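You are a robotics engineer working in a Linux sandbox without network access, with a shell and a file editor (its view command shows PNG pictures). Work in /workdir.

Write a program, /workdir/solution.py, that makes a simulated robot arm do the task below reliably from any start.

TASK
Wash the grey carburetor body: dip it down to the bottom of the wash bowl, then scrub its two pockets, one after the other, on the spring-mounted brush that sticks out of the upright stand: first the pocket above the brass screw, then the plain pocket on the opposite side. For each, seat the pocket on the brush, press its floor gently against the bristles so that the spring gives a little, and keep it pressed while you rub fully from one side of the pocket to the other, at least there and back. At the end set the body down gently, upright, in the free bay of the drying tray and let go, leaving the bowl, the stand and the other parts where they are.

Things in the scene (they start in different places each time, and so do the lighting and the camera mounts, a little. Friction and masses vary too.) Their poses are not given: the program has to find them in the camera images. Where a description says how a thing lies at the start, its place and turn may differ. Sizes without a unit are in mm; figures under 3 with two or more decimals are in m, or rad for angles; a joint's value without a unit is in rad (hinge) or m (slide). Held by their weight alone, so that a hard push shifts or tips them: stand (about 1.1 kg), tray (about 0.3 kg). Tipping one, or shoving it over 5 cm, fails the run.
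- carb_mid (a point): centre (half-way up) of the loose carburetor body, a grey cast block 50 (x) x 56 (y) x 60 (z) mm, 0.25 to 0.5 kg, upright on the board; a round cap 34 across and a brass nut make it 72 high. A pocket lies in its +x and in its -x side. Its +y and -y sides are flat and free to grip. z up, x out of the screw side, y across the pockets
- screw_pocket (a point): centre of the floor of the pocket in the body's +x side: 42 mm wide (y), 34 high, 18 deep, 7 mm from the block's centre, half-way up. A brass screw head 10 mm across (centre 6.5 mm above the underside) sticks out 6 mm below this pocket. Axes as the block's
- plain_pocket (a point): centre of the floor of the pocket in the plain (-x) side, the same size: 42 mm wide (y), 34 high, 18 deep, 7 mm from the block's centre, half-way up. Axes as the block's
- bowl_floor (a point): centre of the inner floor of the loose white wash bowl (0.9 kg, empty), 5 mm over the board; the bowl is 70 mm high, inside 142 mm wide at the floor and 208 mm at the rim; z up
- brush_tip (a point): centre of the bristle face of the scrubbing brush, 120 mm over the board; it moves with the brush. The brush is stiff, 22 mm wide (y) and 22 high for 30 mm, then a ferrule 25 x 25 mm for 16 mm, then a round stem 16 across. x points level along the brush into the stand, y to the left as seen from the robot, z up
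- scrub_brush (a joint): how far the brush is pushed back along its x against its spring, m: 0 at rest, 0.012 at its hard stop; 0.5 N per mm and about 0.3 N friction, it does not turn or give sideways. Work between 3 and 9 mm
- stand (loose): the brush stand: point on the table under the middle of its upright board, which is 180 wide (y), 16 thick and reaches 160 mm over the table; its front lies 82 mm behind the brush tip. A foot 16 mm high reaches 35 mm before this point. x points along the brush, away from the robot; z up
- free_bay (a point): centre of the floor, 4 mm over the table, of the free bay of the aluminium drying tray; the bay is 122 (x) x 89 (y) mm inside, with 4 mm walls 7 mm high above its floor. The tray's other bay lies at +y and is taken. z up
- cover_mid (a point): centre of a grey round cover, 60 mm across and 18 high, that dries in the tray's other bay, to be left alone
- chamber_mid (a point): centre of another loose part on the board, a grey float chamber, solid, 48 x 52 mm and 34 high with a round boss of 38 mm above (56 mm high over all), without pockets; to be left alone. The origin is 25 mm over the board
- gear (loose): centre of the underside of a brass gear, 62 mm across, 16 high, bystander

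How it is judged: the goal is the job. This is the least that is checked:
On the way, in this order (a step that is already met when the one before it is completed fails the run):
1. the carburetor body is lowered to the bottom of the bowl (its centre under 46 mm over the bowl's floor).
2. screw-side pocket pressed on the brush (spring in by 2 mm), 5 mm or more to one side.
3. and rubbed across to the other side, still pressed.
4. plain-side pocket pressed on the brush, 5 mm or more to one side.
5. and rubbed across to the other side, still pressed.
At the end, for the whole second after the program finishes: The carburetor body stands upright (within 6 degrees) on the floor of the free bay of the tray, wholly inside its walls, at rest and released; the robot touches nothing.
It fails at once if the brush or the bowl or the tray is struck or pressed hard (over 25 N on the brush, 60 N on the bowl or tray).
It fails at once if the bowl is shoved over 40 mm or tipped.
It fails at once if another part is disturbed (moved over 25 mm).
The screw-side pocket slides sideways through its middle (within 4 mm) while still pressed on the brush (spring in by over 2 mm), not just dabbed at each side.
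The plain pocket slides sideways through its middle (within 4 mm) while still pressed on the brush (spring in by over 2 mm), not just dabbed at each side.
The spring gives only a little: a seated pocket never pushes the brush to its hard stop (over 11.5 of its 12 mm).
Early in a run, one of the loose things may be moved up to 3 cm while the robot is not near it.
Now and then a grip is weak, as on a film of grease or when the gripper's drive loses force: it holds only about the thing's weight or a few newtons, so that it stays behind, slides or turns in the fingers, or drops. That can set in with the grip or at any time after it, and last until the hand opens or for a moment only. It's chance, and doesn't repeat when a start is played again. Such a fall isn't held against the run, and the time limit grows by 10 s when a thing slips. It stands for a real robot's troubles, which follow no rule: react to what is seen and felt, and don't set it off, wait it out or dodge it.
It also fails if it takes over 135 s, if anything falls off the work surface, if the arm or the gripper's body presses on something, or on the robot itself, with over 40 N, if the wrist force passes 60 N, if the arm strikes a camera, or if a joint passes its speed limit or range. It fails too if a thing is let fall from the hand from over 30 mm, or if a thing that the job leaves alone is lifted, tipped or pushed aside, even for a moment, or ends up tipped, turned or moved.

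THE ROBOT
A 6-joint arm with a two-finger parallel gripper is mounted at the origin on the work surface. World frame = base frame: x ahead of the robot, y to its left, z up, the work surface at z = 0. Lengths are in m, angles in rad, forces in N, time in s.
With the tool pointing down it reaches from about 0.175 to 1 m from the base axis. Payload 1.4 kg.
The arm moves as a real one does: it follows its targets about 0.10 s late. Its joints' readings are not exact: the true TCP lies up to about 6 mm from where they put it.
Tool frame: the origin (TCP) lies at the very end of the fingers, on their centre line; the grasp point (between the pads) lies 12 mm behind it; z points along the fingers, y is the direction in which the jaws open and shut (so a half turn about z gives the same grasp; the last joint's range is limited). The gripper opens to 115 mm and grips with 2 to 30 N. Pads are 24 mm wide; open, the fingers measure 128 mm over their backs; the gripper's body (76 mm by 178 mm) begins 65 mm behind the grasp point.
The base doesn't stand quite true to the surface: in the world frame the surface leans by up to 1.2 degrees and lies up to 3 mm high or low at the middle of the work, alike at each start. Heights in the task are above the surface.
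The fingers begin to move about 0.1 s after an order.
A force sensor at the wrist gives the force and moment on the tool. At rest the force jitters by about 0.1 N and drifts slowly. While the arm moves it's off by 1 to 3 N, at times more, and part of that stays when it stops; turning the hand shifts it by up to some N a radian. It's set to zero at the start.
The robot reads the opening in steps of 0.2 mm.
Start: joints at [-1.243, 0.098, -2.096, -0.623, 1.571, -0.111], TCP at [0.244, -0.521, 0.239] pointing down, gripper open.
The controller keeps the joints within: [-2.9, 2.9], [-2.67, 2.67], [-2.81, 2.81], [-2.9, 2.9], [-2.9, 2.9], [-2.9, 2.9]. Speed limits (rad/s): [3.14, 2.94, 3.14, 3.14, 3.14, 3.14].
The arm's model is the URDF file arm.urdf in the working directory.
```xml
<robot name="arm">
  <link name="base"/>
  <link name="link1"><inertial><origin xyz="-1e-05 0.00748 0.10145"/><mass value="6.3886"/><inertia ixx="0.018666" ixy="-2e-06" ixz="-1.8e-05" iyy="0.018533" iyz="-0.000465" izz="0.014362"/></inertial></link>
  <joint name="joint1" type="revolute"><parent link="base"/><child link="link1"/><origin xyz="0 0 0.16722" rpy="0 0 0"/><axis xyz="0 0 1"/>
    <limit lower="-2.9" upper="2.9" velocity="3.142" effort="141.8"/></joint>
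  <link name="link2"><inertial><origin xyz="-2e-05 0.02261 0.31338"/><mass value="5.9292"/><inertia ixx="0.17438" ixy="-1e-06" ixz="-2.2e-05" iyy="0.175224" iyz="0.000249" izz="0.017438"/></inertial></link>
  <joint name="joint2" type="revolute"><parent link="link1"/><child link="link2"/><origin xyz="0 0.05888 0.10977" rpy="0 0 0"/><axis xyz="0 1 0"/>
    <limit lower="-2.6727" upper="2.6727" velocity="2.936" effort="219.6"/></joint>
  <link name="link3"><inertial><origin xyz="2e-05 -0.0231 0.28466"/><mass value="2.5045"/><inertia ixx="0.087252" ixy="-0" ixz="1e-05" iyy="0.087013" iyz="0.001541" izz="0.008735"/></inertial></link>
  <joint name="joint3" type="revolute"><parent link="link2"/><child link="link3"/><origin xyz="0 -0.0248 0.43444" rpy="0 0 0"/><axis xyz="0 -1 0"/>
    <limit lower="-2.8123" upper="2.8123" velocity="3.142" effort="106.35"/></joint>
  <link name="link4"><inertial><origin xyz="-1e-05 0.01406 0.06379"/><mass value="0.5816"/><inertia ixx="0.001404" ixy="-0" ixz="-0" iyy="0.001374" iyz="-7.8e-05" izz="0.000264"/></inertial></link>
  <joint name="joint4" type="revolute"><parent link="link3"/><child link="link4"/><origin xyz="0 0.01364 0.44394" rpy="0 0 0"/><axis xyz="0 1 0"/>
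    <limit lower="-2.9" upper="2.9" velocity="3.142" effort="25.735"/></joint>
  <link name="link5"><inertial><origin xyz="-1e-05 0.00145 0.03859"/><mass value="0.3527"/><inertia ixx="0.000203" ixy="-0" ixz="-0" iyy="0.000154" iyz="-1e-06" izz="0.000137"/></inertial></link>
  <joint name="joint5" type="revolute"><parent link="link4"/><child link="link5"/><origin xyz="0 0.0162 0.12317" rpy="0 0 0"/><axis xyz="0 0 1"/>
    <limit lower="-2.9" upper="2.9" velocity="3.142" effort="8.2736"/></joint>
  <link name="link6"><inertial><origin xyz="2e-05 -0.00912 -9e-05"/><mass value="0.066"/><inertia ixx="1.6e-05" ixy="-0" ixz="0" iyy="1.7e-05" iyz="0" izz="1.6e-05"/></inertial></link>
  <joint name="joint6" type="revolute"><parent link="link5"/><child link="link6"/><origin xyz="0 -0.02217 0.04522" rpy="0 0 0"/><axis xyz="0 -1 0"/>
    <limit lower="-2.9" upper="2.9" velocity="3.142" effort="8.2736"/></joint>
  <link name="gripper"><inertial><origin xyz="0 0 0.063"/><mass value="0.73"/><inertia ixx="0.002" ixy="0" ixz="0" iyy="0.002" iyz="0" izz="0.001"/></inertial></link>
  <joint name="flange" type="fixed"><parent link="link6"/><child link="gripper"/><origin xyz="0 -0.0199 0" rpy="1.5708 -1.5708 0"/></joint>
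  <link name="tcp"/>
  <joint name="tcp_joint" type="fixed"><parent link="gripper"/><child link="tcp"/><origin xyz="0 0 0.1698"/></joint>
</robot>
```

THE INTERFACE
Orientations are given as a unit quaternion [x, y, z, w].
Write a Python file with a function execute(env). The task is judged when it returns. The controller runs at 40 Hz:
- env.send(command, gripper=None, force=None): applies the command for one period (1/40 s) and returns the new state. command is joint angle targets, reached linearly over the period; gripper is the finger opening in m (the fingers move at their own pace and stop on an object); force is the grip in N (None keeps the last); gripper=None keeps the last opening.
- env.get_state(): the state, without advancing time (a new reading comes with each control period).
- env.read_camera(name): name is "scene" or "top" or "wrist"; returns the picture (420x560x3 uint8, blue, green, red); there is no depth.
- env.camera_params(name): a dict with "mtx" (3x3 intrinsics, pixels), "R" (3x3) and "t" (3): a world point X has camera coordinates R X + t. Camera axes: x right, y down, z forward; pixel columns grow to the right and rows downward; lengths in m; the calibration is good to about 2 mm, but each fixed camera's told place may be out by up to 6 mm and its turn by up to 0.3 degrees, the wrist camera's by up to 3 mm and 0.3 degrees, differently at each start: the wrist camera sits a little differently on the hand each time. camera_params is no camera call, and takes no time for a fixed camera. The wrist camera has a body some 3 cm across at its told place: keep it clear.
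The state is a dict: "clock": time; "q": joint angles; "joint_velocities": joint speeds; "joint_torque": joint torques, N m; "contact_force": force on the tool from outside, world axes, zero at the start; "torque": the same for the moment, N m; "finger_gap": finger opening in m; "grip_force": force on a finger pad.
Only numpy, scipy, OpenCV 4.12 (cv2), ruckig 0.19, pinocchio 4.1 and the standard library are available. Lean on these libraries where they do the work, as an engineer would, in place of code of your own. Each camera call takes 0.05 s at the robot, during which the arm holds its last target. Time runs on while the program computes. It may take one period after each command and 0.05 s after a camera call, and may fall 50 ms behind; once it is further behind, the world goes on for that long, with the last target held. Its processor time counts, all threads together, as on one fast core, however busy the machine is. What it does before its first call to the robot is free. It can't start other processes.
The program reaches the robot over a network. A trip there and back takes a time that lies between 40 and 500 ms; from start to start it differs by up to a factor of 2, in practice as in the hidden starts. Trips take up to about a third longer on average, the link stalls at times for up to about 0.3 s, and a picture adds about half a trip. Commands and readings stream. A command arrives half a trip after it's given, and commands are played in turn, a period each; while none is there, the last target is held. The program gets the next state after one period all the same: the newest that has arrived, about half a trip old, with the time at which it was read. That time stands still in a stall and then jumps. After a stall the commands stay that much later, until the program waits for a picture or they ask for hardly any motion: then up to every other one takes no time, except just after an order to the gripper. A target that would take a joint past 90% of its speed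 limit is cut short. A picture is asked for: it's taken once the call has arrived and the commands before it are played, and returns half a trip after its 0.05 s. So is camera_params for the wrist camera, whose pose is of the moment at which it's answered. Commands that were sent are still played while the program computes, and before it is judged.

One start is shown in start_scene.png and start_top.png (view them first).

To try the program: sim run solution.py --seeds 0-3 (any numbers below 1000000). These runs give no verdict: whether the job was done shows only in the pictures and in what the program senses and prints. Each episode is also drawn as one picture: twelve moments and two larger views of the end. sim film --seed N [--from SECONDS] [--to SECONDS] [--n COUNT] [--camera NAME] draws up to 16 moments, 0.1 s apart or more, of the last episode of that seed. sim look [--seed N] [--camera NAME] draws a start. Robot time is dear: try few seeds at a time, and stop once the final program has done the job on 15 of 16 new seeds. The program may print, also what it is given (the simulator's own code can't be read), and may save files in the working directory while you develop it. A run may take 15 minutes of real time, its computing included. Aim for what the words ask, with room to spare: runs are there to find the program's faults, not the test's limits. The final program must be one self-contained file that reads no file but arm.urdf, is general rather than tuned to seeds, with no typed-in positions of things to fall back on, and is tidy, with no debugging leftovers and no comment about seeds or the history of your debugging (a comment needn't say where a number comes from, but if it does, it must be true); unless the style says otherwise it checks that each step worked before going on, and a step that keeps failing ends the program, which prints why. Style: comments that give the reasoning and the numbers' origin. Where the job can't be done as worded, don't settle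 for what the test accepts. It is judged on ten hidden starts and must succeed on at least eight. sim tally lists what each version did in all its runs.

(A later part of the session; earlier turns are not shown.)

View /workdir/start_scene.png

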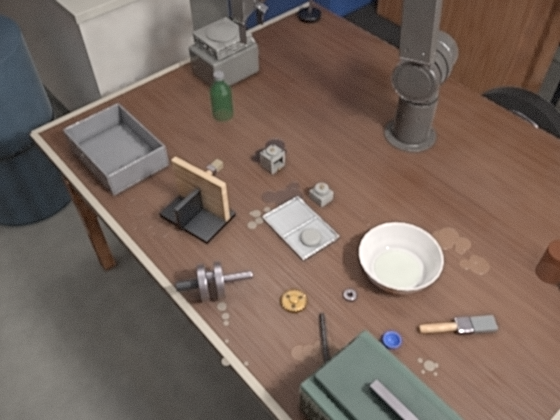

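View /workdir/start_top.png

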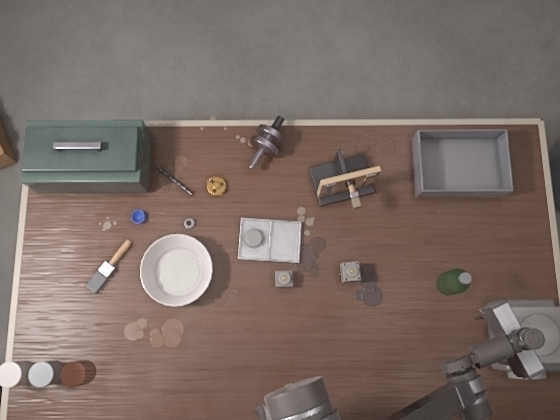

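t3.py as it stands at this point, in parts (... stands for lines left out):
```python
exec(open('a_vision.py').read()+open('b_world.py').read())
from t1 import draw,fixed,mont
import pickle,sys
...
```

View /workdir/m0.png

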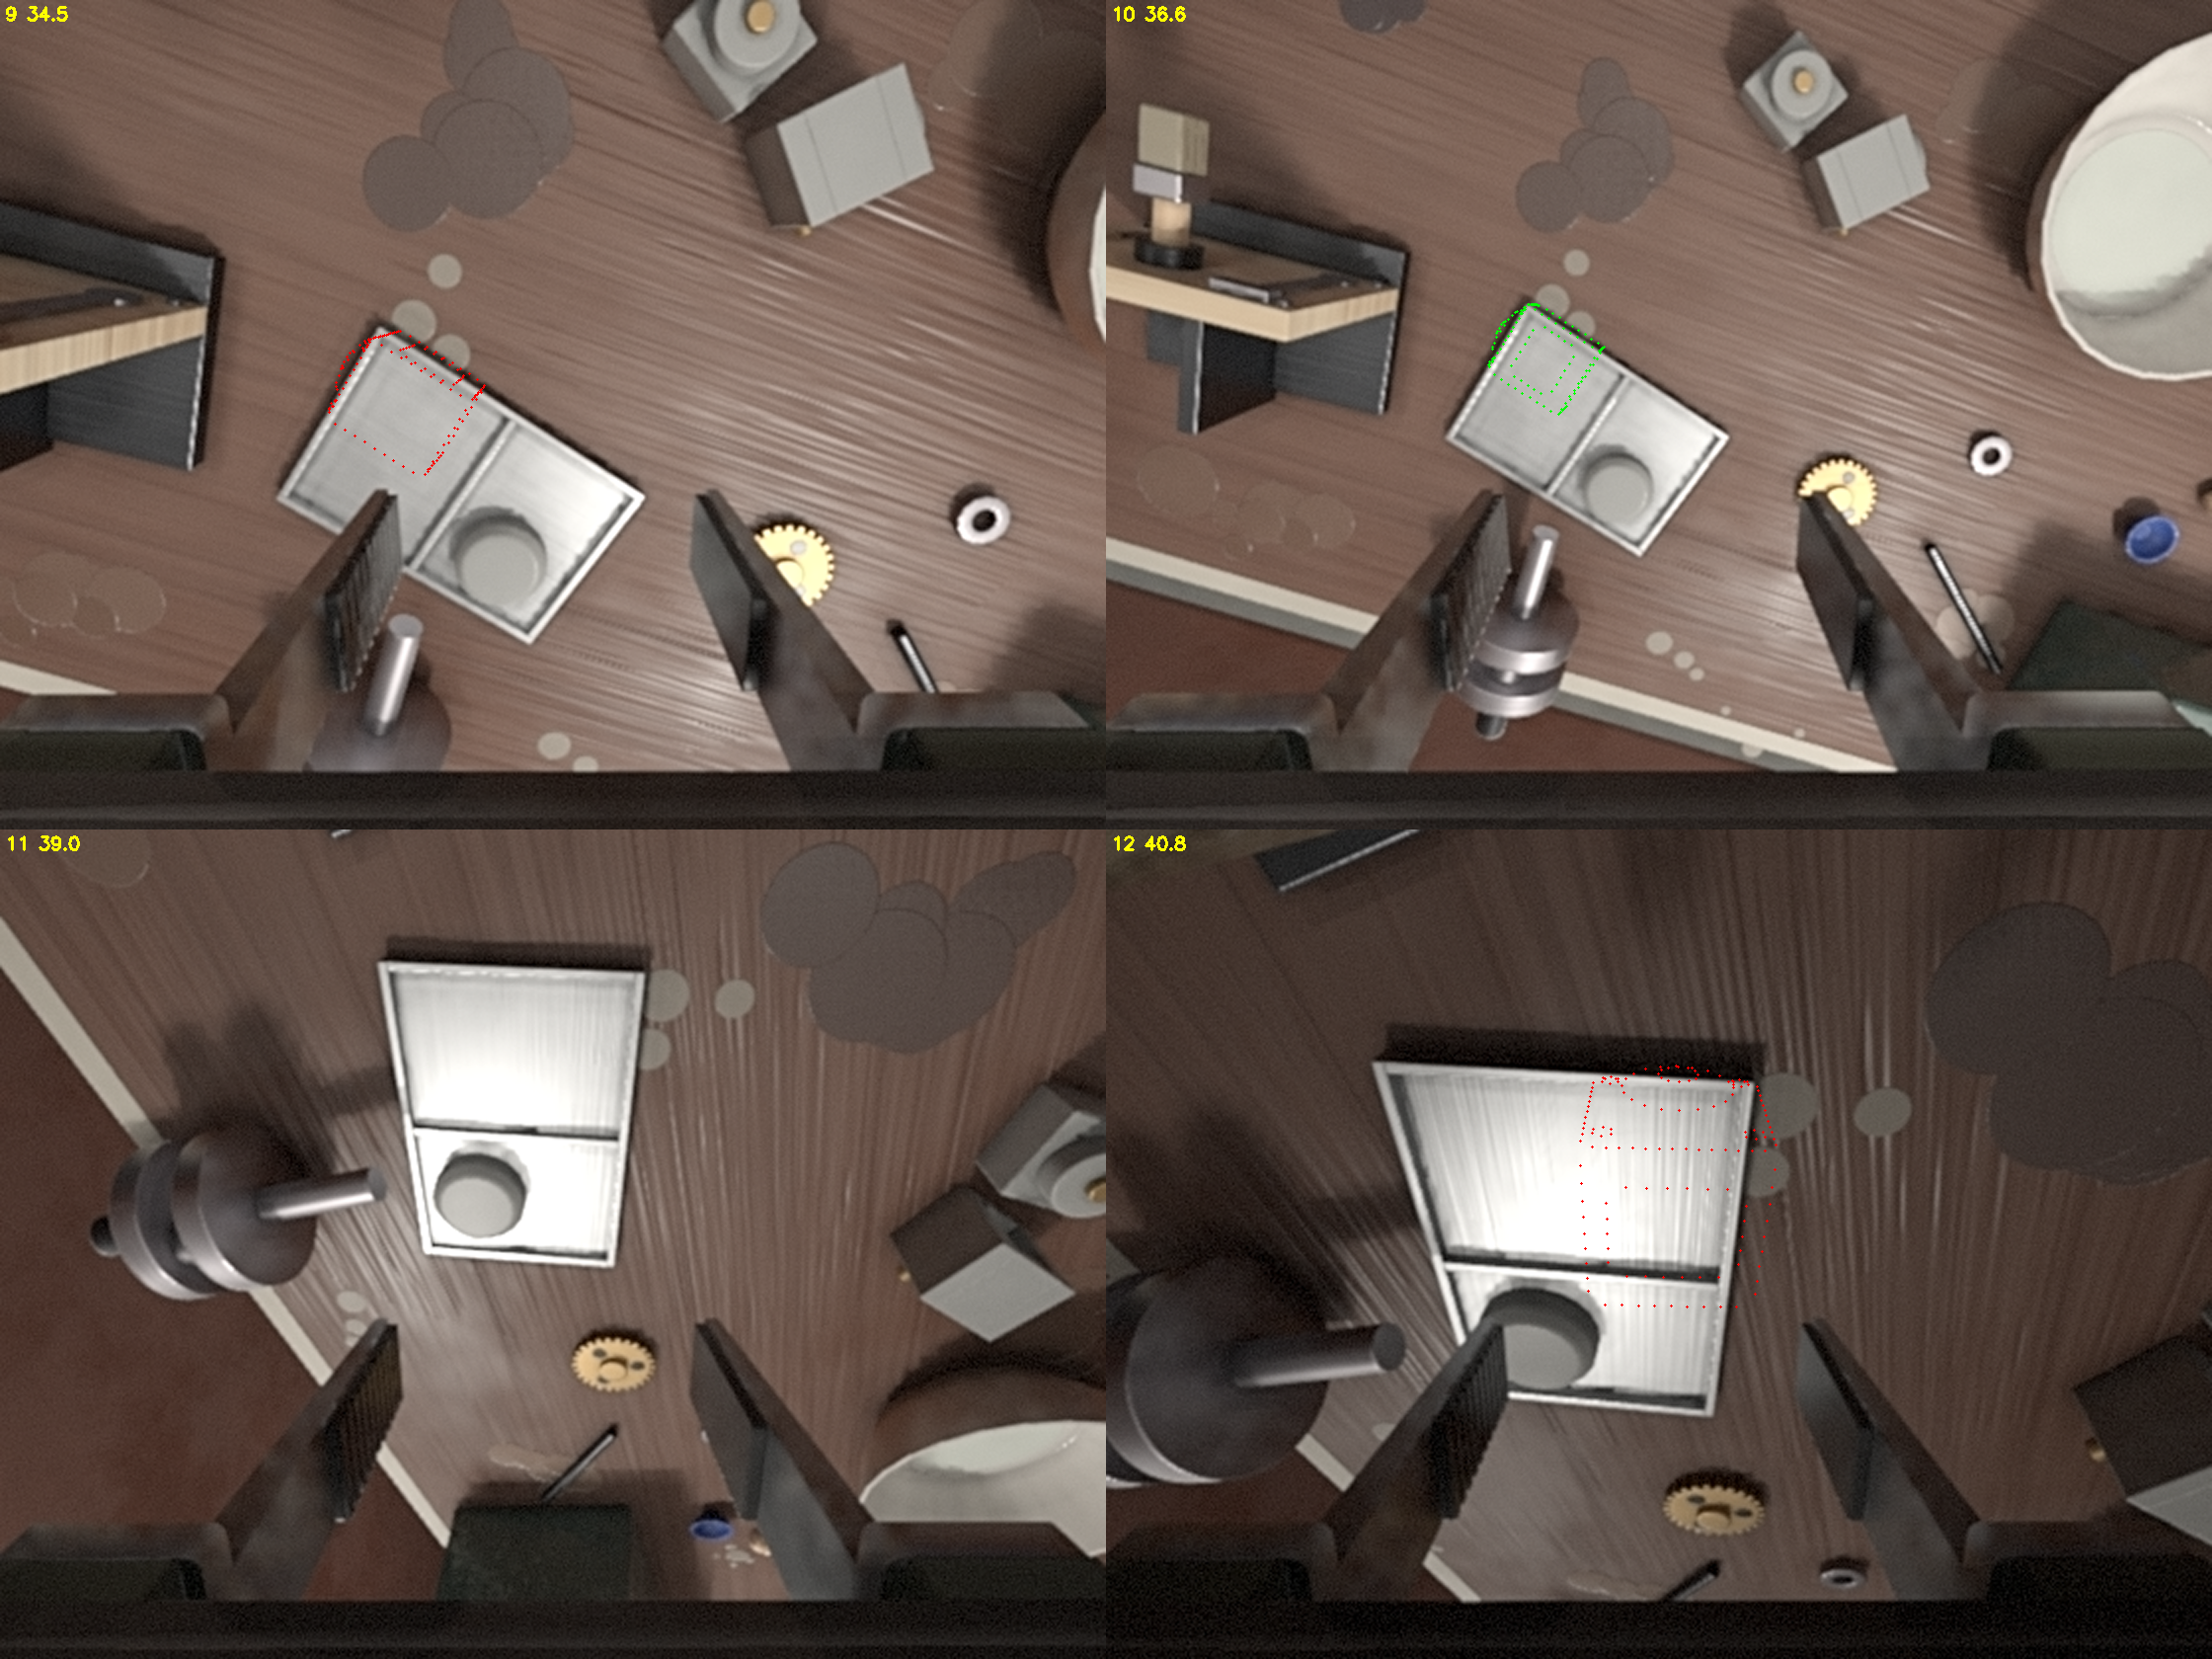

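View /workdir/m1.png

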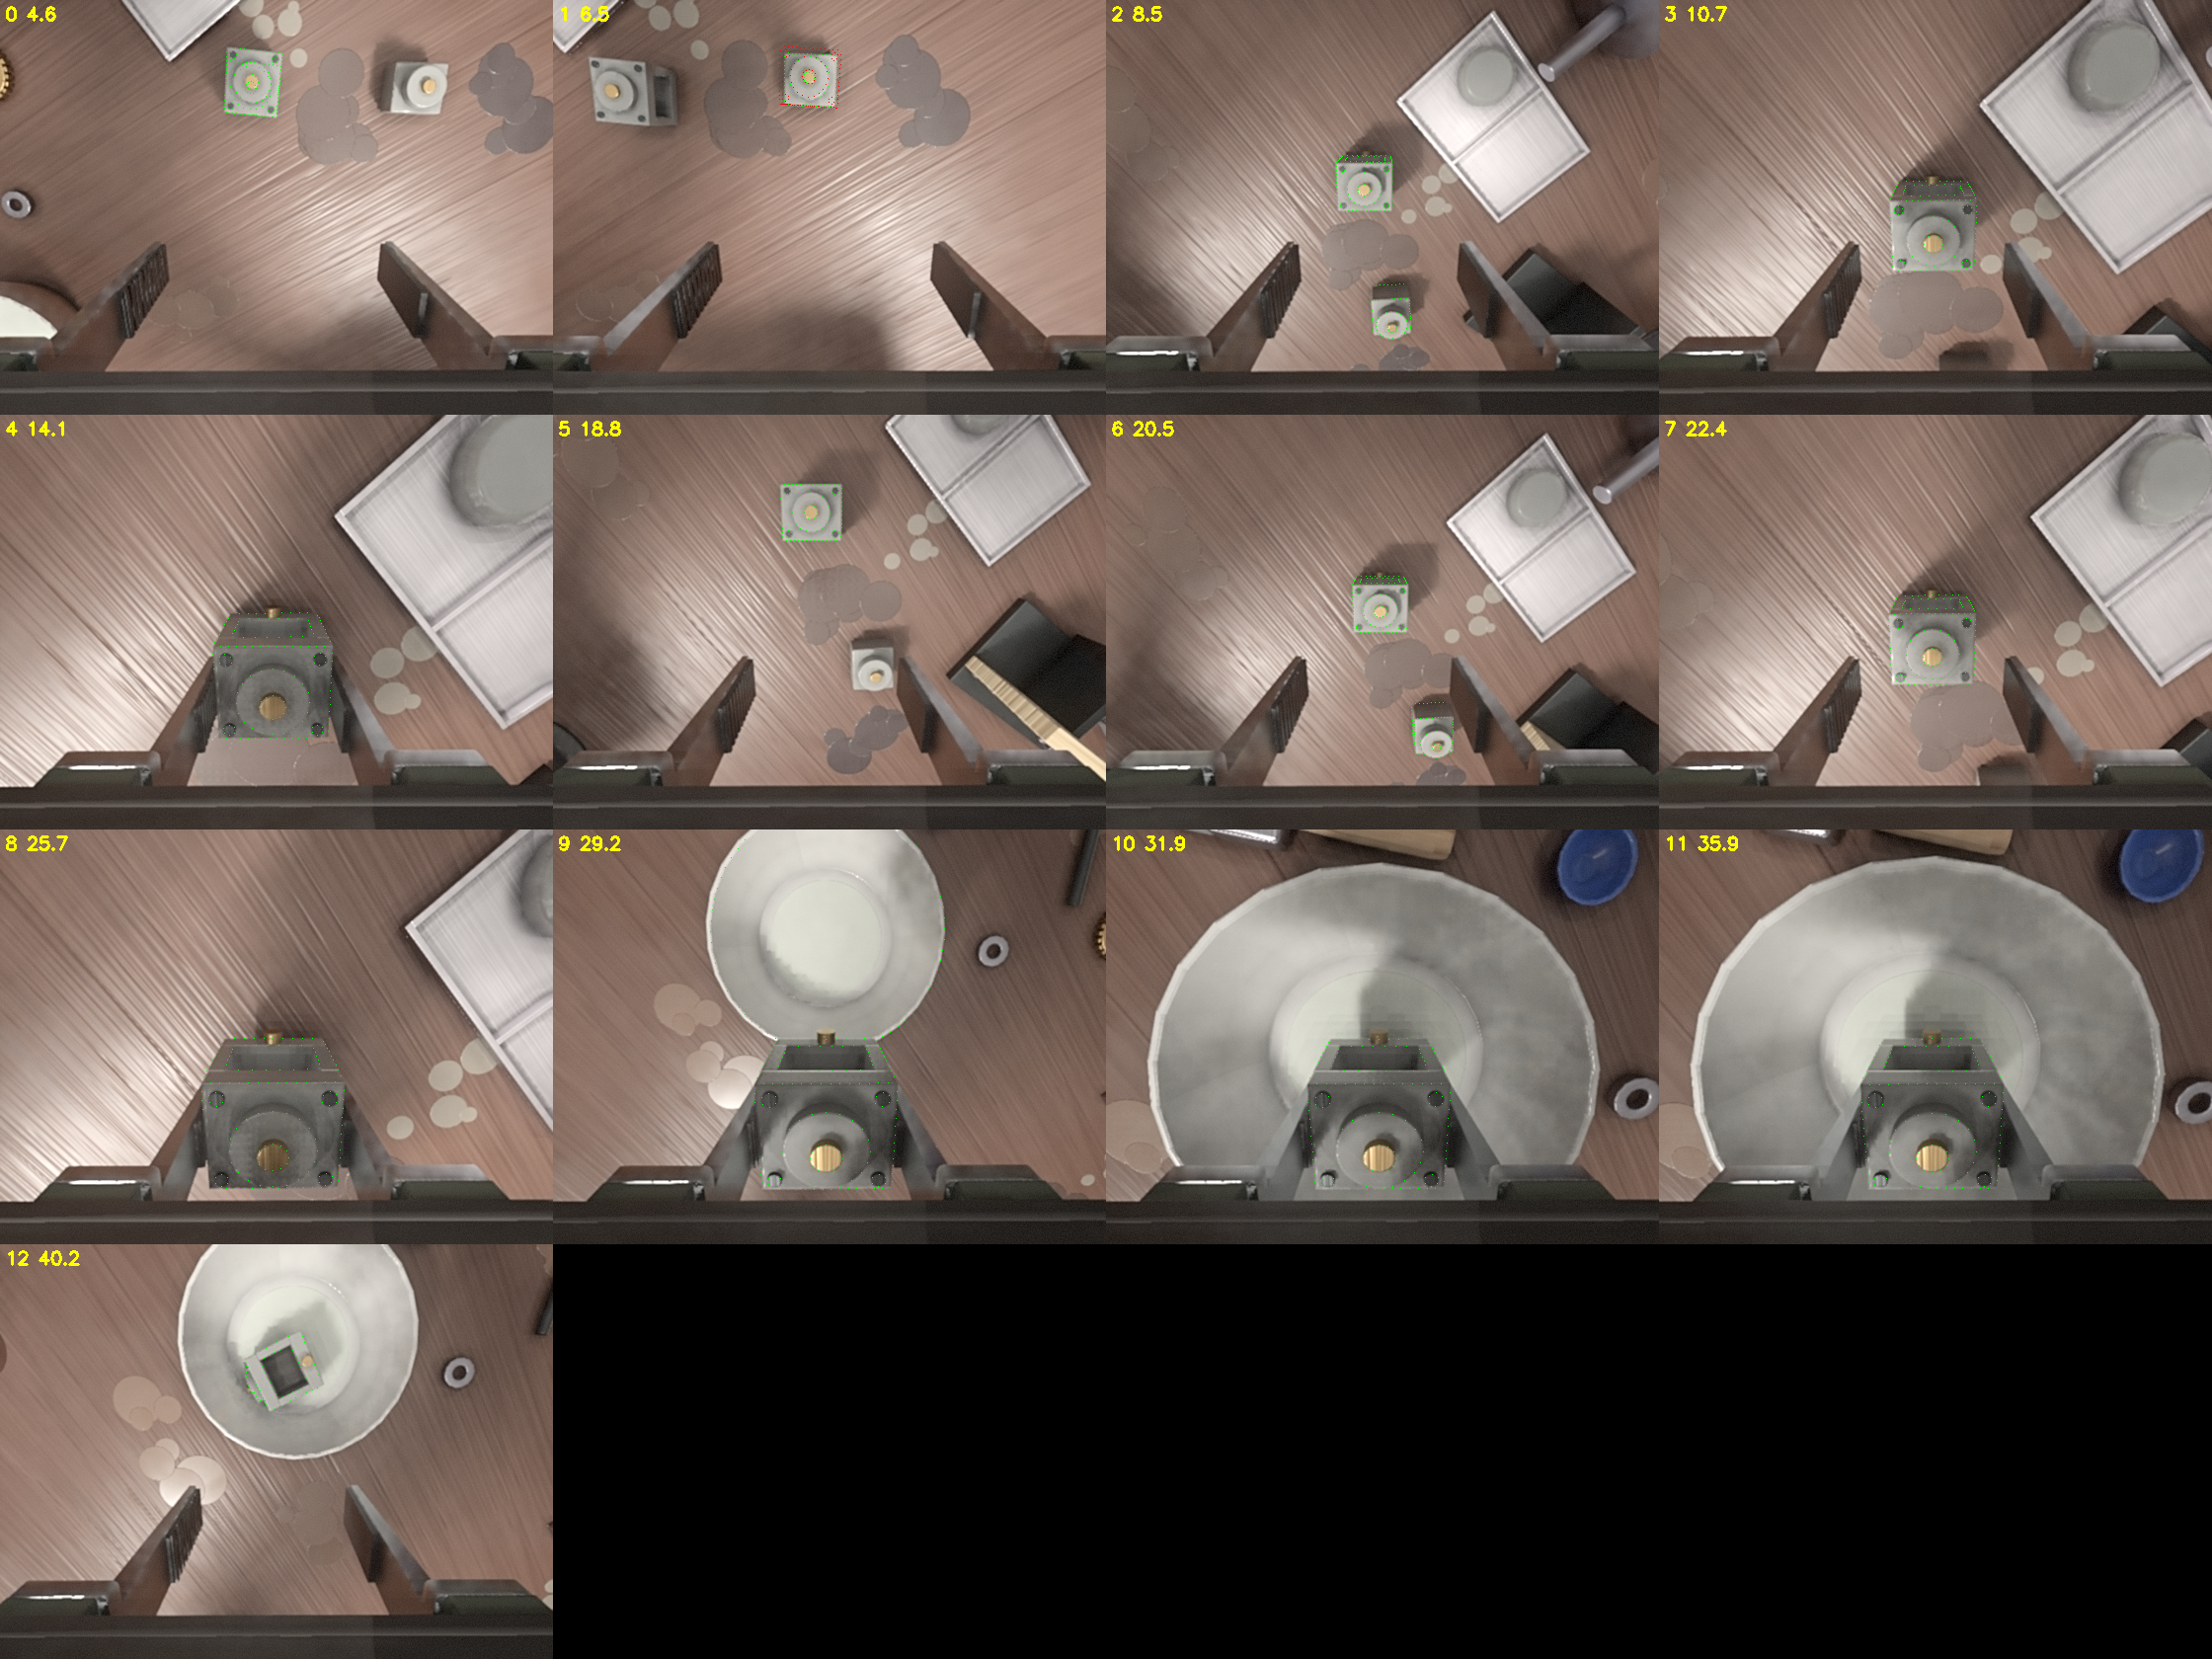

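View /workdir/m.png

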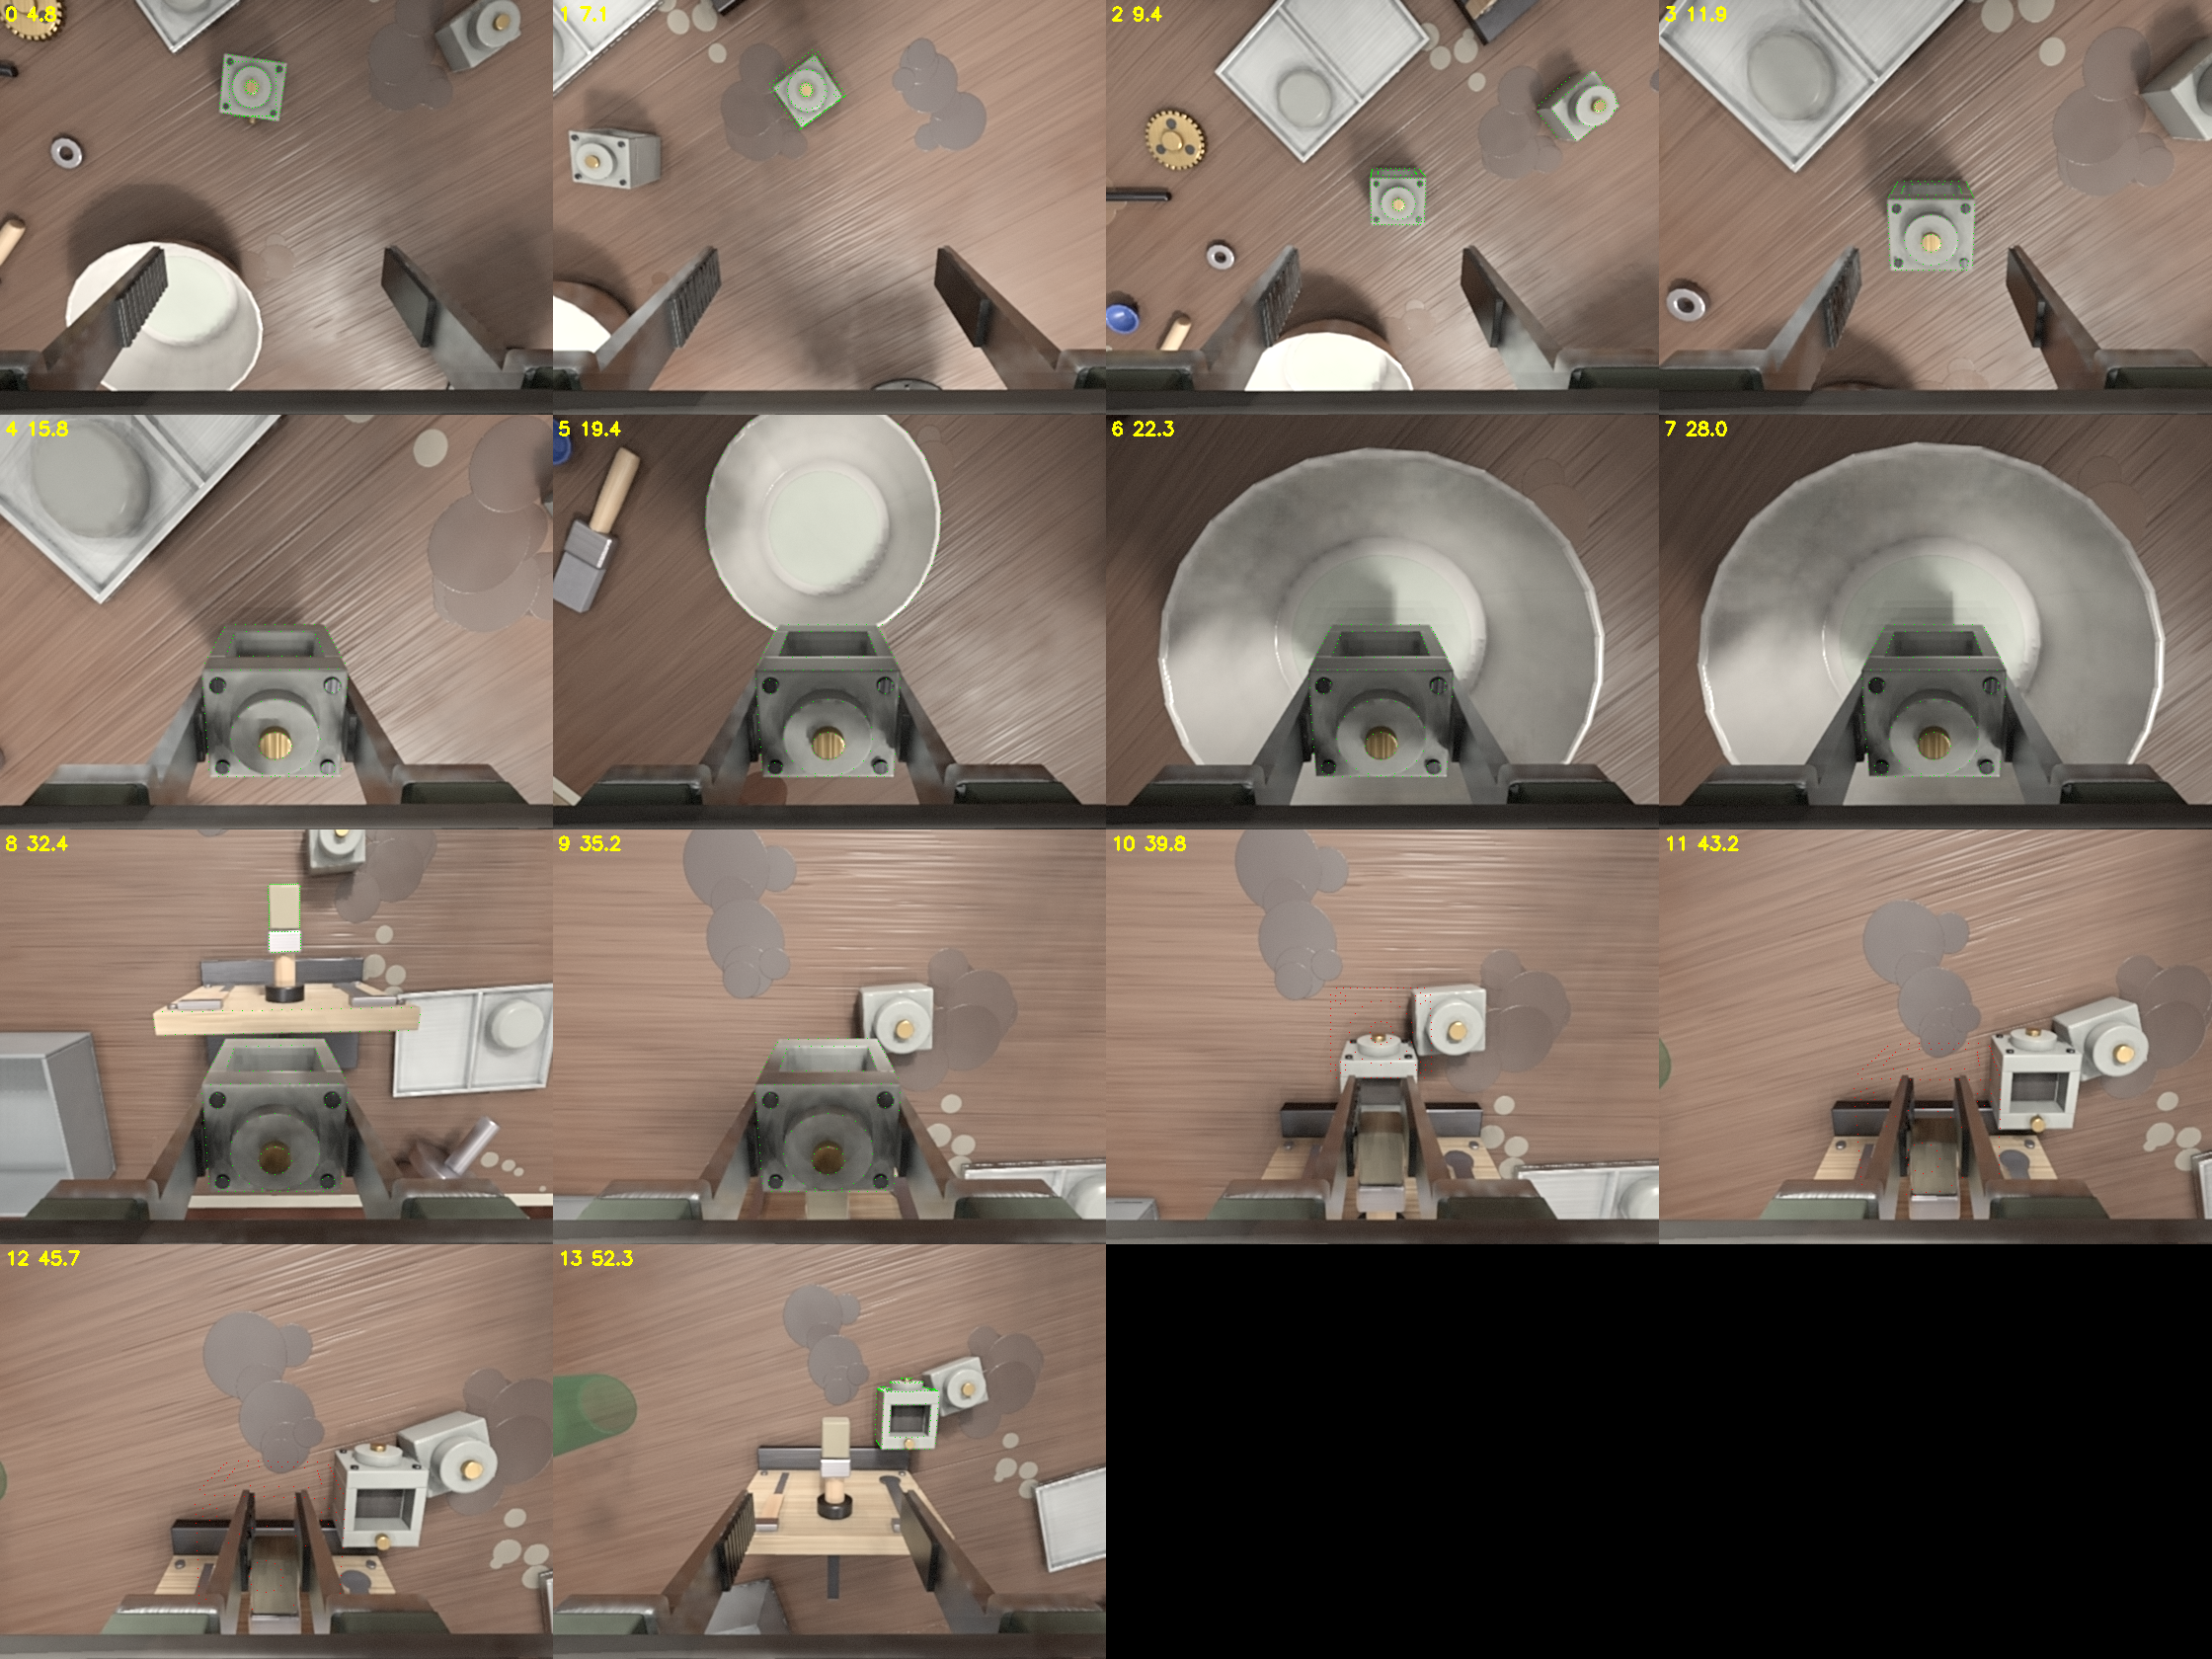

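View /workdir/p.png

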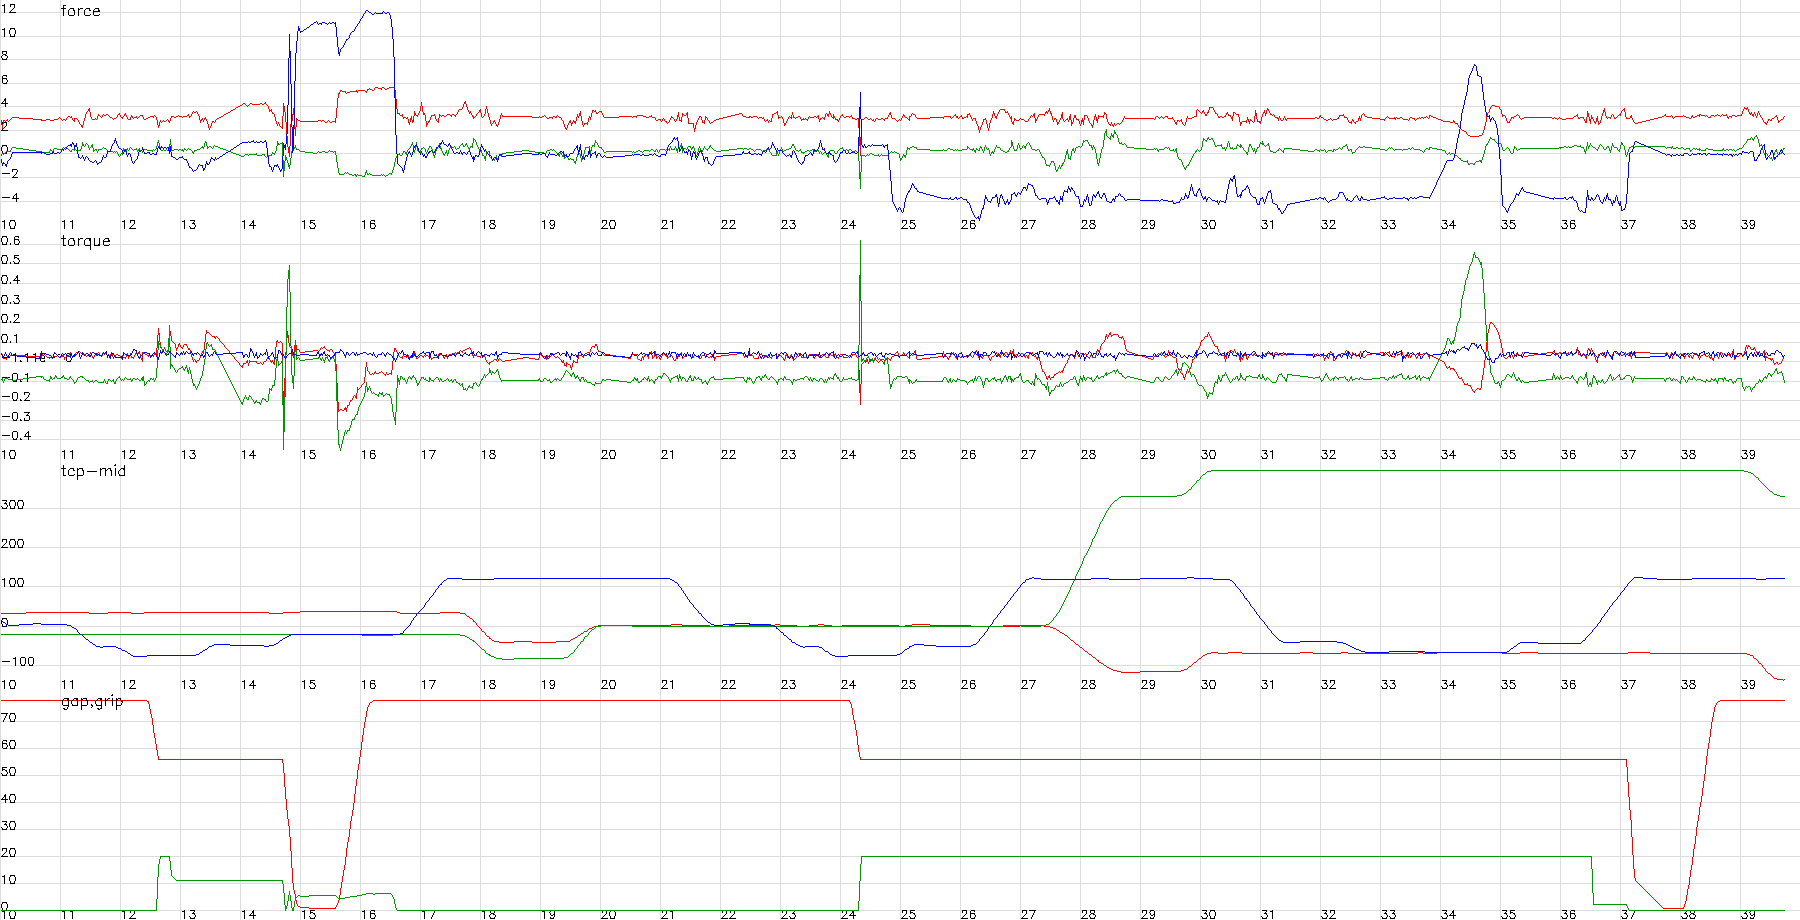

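```bash
cd /workdir; mkdir -p k; cp d/r_2fdd.pk d/r_d77f.pk d/r_a4a7.pk d/r_b1d1.pk k/; python3 - <<'E'
s=open('a_vision.py').read()
def rep(a,b):
    global s
    assert a in s,a
    s=s.replace(a,b)
rep('''        support = np.mean((np.abs(miss - J @ step) < 1) & (contrast > 5))
''','''        support = np.average((np.abs(miss - J @ step) < 1) & (contrast > 5), weights=spacing(uv))
''')
rep('''            keep = keep[np.linspace(0, len(keep) - 1, 64).astype(int)]
''','''            share = np.cumsum(spacing(self.pixels(apply(relative, shape.points[keep]))))
            keep = keep[np.searchsorted(share, np.linspace(0, share[-1], 64, endpoint=False))]
''')
rep('''def grid(half_x''','''def spacing(uv):
    """Weights that keep points crowded together in a picture from counting many times over."""
    return 1 / (cdist(uv, uv) < 3).sum(1)


def grid(half_x''')
rep("map_coordinates\n","map_coordinates\nfrom scipy.spatial.distance import cdist\n")
rep('''    s.colour("yellow", [(0, 0, 72)])
    s.colour("grey", [(x, y, z) for x in (-1, 1) for y in (-1, 1)
                      for x, y, z in ((9 * x, 9 * y, 68), (19 * x, 12 * y, 60), (10 * x, 22 * y, 60),
                                      (25 * x, 12 * y, 53), (25 * x, 12 * y, 7),
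                                      (13 * x, 28 * y, 45), (13 * x, 28 * y, 15))])
''','''    s.colour("yellow", [(0, 0, 72)])
    s.colour("grey", [(a * x, b * y, z) for a in (-1, 1) for b in (-1, 1)
                      for x, y, z in ((9, 9, 68), (19, 12, 60), (10, 22, 60), (25, 12, 53), (25, 12, 7),
                                      (13, 28, 45), (13, 28, 15))])
''')
rep('''            s.line((25 * a, 28 * b, 0), (25 * a, 28 * b, 60), 7)''','''            s.line((25 * a, 28 * b, 0), (25 * a, 28 * b, 60), 5)''')
open('a_vision.py','w').write(s)
s=open('c_task.py').read()
a=s.index("    def find_body");b=s.index("    def measure_grip")
s=s[:a]+'''    def fallen_fit(self, picture, near, reach):
        """The best fit of the body within reach of a point, on whichever side it lies."""
        sides = (CENTRE, pose(0.025 * Z, np.pi / 2 * Y), pose(0.028 * Z, np.pi / 2 * X))
        shifts = grid(reach, reach, 0.003 + reach / 60)
        shifts = shifts[np.hypot(*(shifts + near - self.world["chamber"][:3, 3])[:, :2].T) > 0.04]
        poses = [T for side in sides for T in turned(pose(near * (1, 1, 0)) @ side, range(0, 360, 15))]
        best = None
        for rough in picture.search(BODY, about_centre(poses), shifts, blur=2, count=6):
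            # The outline is much the same on every side, so fit them all.
            edge = np.argmin(np.abs(rough[2, :3]))
            angle = np.arctan2(rough[1, edge], rough[0, edge])
            place = pose((rough @ CENTRE)[:3, 3] * (1, 1, 0), angle * Z)
            for side, quarter in product(sides, range(0, 360, 90)):
                starts = about_centre(turned(place @ side, quarter + np.array([-6, 0, 6])))
                fit = picture.fit(BODY, picture.search(BODY, starts, grid(0.008, 0.008, 0.002))[0], spread(6, 4))
                if best is None or fit.support > best.support:
                    best = fit
            if best.support > SURE_FIT:
                break
        return best

    def find_body(self, near):
        """Look for the body near a point, from ever higher up."""
        for height, reach in ((TRAVEL, 0.1), (TRAVEL + 0.1, 0.22), (TRAVEL + 0.2, 0.35)):
            picture = self.look_down_on(near - 0.03 * X, height=height)
            fit = self.fallen_fit(picture, near, reach)
            if fit.support > SURE_FIT:
                self.adopt("body", picture, fit)
                return
        raise Failed("the body cannot be found")

'''+s[b:]
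rep("NEAR_POSE =","SURE_FIT = 0.7              # for a search in which many poses get their chance\nNEAR_POSE =")
open('c_task.py','w').write(s)
s=open('a_vision.py').read();rep("import islice","import islice, product");open('a_vision.py','w').write(s)
E
sh mk.sh; cat > t5.py <<'E'
exec(open('solution.py').read())
import pickle,time
from mont import mont
np.set_printoptions(precision=2,suppress=True)
out=[]
_f=Picture.fit;log=[]
def ff(*a):
    r=_f(*a);log.append(r.support);return r
Picture.fit=ff
for tag,i,near,reach in [('2fdd',9,(.52,0),.1),('2fdd',9,(.5,.05),.1),('2fdd',10,(.52,0),.22),('2fdd',13,(.6,0),.1),('2fdd',16,(.6,0),.22),('d77f',12,(.456,.43),.1),('d77f',5,(.55,0),.1),('a4a7',13,(.5,-.18),.1),('a4a7',13,(.5,-.28),.22),('b1d1',9,None,.1),('b1d1',0,(.3,-.3),.1),('a4a7',2,(.7,0),.1)]:
    p=pickle.load(open(f'k/r_{tag}.pk','rb'))[0][i];w=Washer.__new__(Washer);w.world=World(pin.buildModelFromUrdf(URDF));w.world.x=p['x'];w.world.anchor=p['anchor']
    if 'chamber' not in p['anchor']:p['anchor']['chamber']=pose()
    pic=Picture(p['im'],p['K'],p['cam'],{'f':(w.world.tcp(p['q']),fingers_shape(p['gap'])),STAND:(w.world['stand'],STAND)},370)
    near=np.r_[near or w.world['bowl'][:2,3],0];t=time.process_time();log.clear();f=w.fallen_fit(pic,near,reach)
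    print(tag,i,'%.2f'%f.support,f.count,f.pose[:3,3],f.pose[2,:3],'%.1fs'%(time.process_time()-t),len(log),np.sort(log)[::-1][:6])
    im=p['im'].copy()
    for u,v in pic.pixels(apply(inv(pic.camera)@f.pose,BODY.points[pic.in_sight(BODY,f.pose,BODY.points)])):im[int(v+.5),int(u+.5)]=(0,255,0) if f.support>.7 else (0,0,255)
    out.append(im)
mont(out,4)
E
python3 t5.py
```

View /workdir/m.png

```text
2fdd 9 0.48 127 [0.47 0.08 0.03] [-0.01  1.    0.  ] 2.3s 72 [0.48 0.44 0.4  0.38 0.35 0.32]
2fdd 9 0.92 125 [0.47 0.09 0.03] [-0.  1. -0.] 0.9s 12 [0.92 0.73 0.54 0.51 0.43 0.42]
2fdd 10 0.90 129 [0.47 0.09 0.03] [ 0.    1.   -0.01] 1.5s 24 [0.9  0.84 0.57 0.56 0.54 0.52]
2fdd 13 0.56 130 [ 0.64 -0.07  0.03] [-0.02  1.    0.09] 2.4s 72 [0.56 0.56 0.54 0.48 0.48 0.47]
2fdd 16 0.95 70 [0.47 0.09 0.03] [-0.01  1.    0.01] 2.7s 60 [0.95 0.73 0.66 0.63 0.61 0.56]
d77f 12 0.54 110 [0.47 0.41 0.03] [-1.  0. -0.] 2.7s 72 [0.54 0.5  0.49 0.48 0.4  0.38]
d77f 5 1.00 108 [0.53 0.04 0.  ] [0.01 0.   1.  ] 0.9s 12 [1.   1.   0.79 0.67 0.59 0.58]
a4a7 13 0.85 167 [ 0.53 -0.19  0.03] [-1.   -0.01 -0.02] 0.9s 12 [0.85 0.84 0.73 0.7  0.63 0.6 ]
a4a7 13 0.85 138 [ 0.47 -0.18  0.03] [-1.    0.01  0.01] 1.3s 12 [0.85 0.85 0.73 0.7  0.7  0.66]
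b1d1 9 0.91 183 [0.5  0.19 0.  ] [-0.    0.03  1.  ] 1.0s 12 [0.91 0.91 0.59 0.55 0.51 0.51]
b1d1 0 0.39 38 [ 0.4  -0.22  0.  ] [ 0.07 -0.06  1.  ] 1.5s 72 [0.39 0.39 0.3  0.3  0.29 0.27]
a4a7 2 0.65 141 [0.62 0.09 0.03] [ 0.05  1.   -0.02] 1.6s 72 [0.65 0.61 0.57 0.55 0.52 0.49]
```

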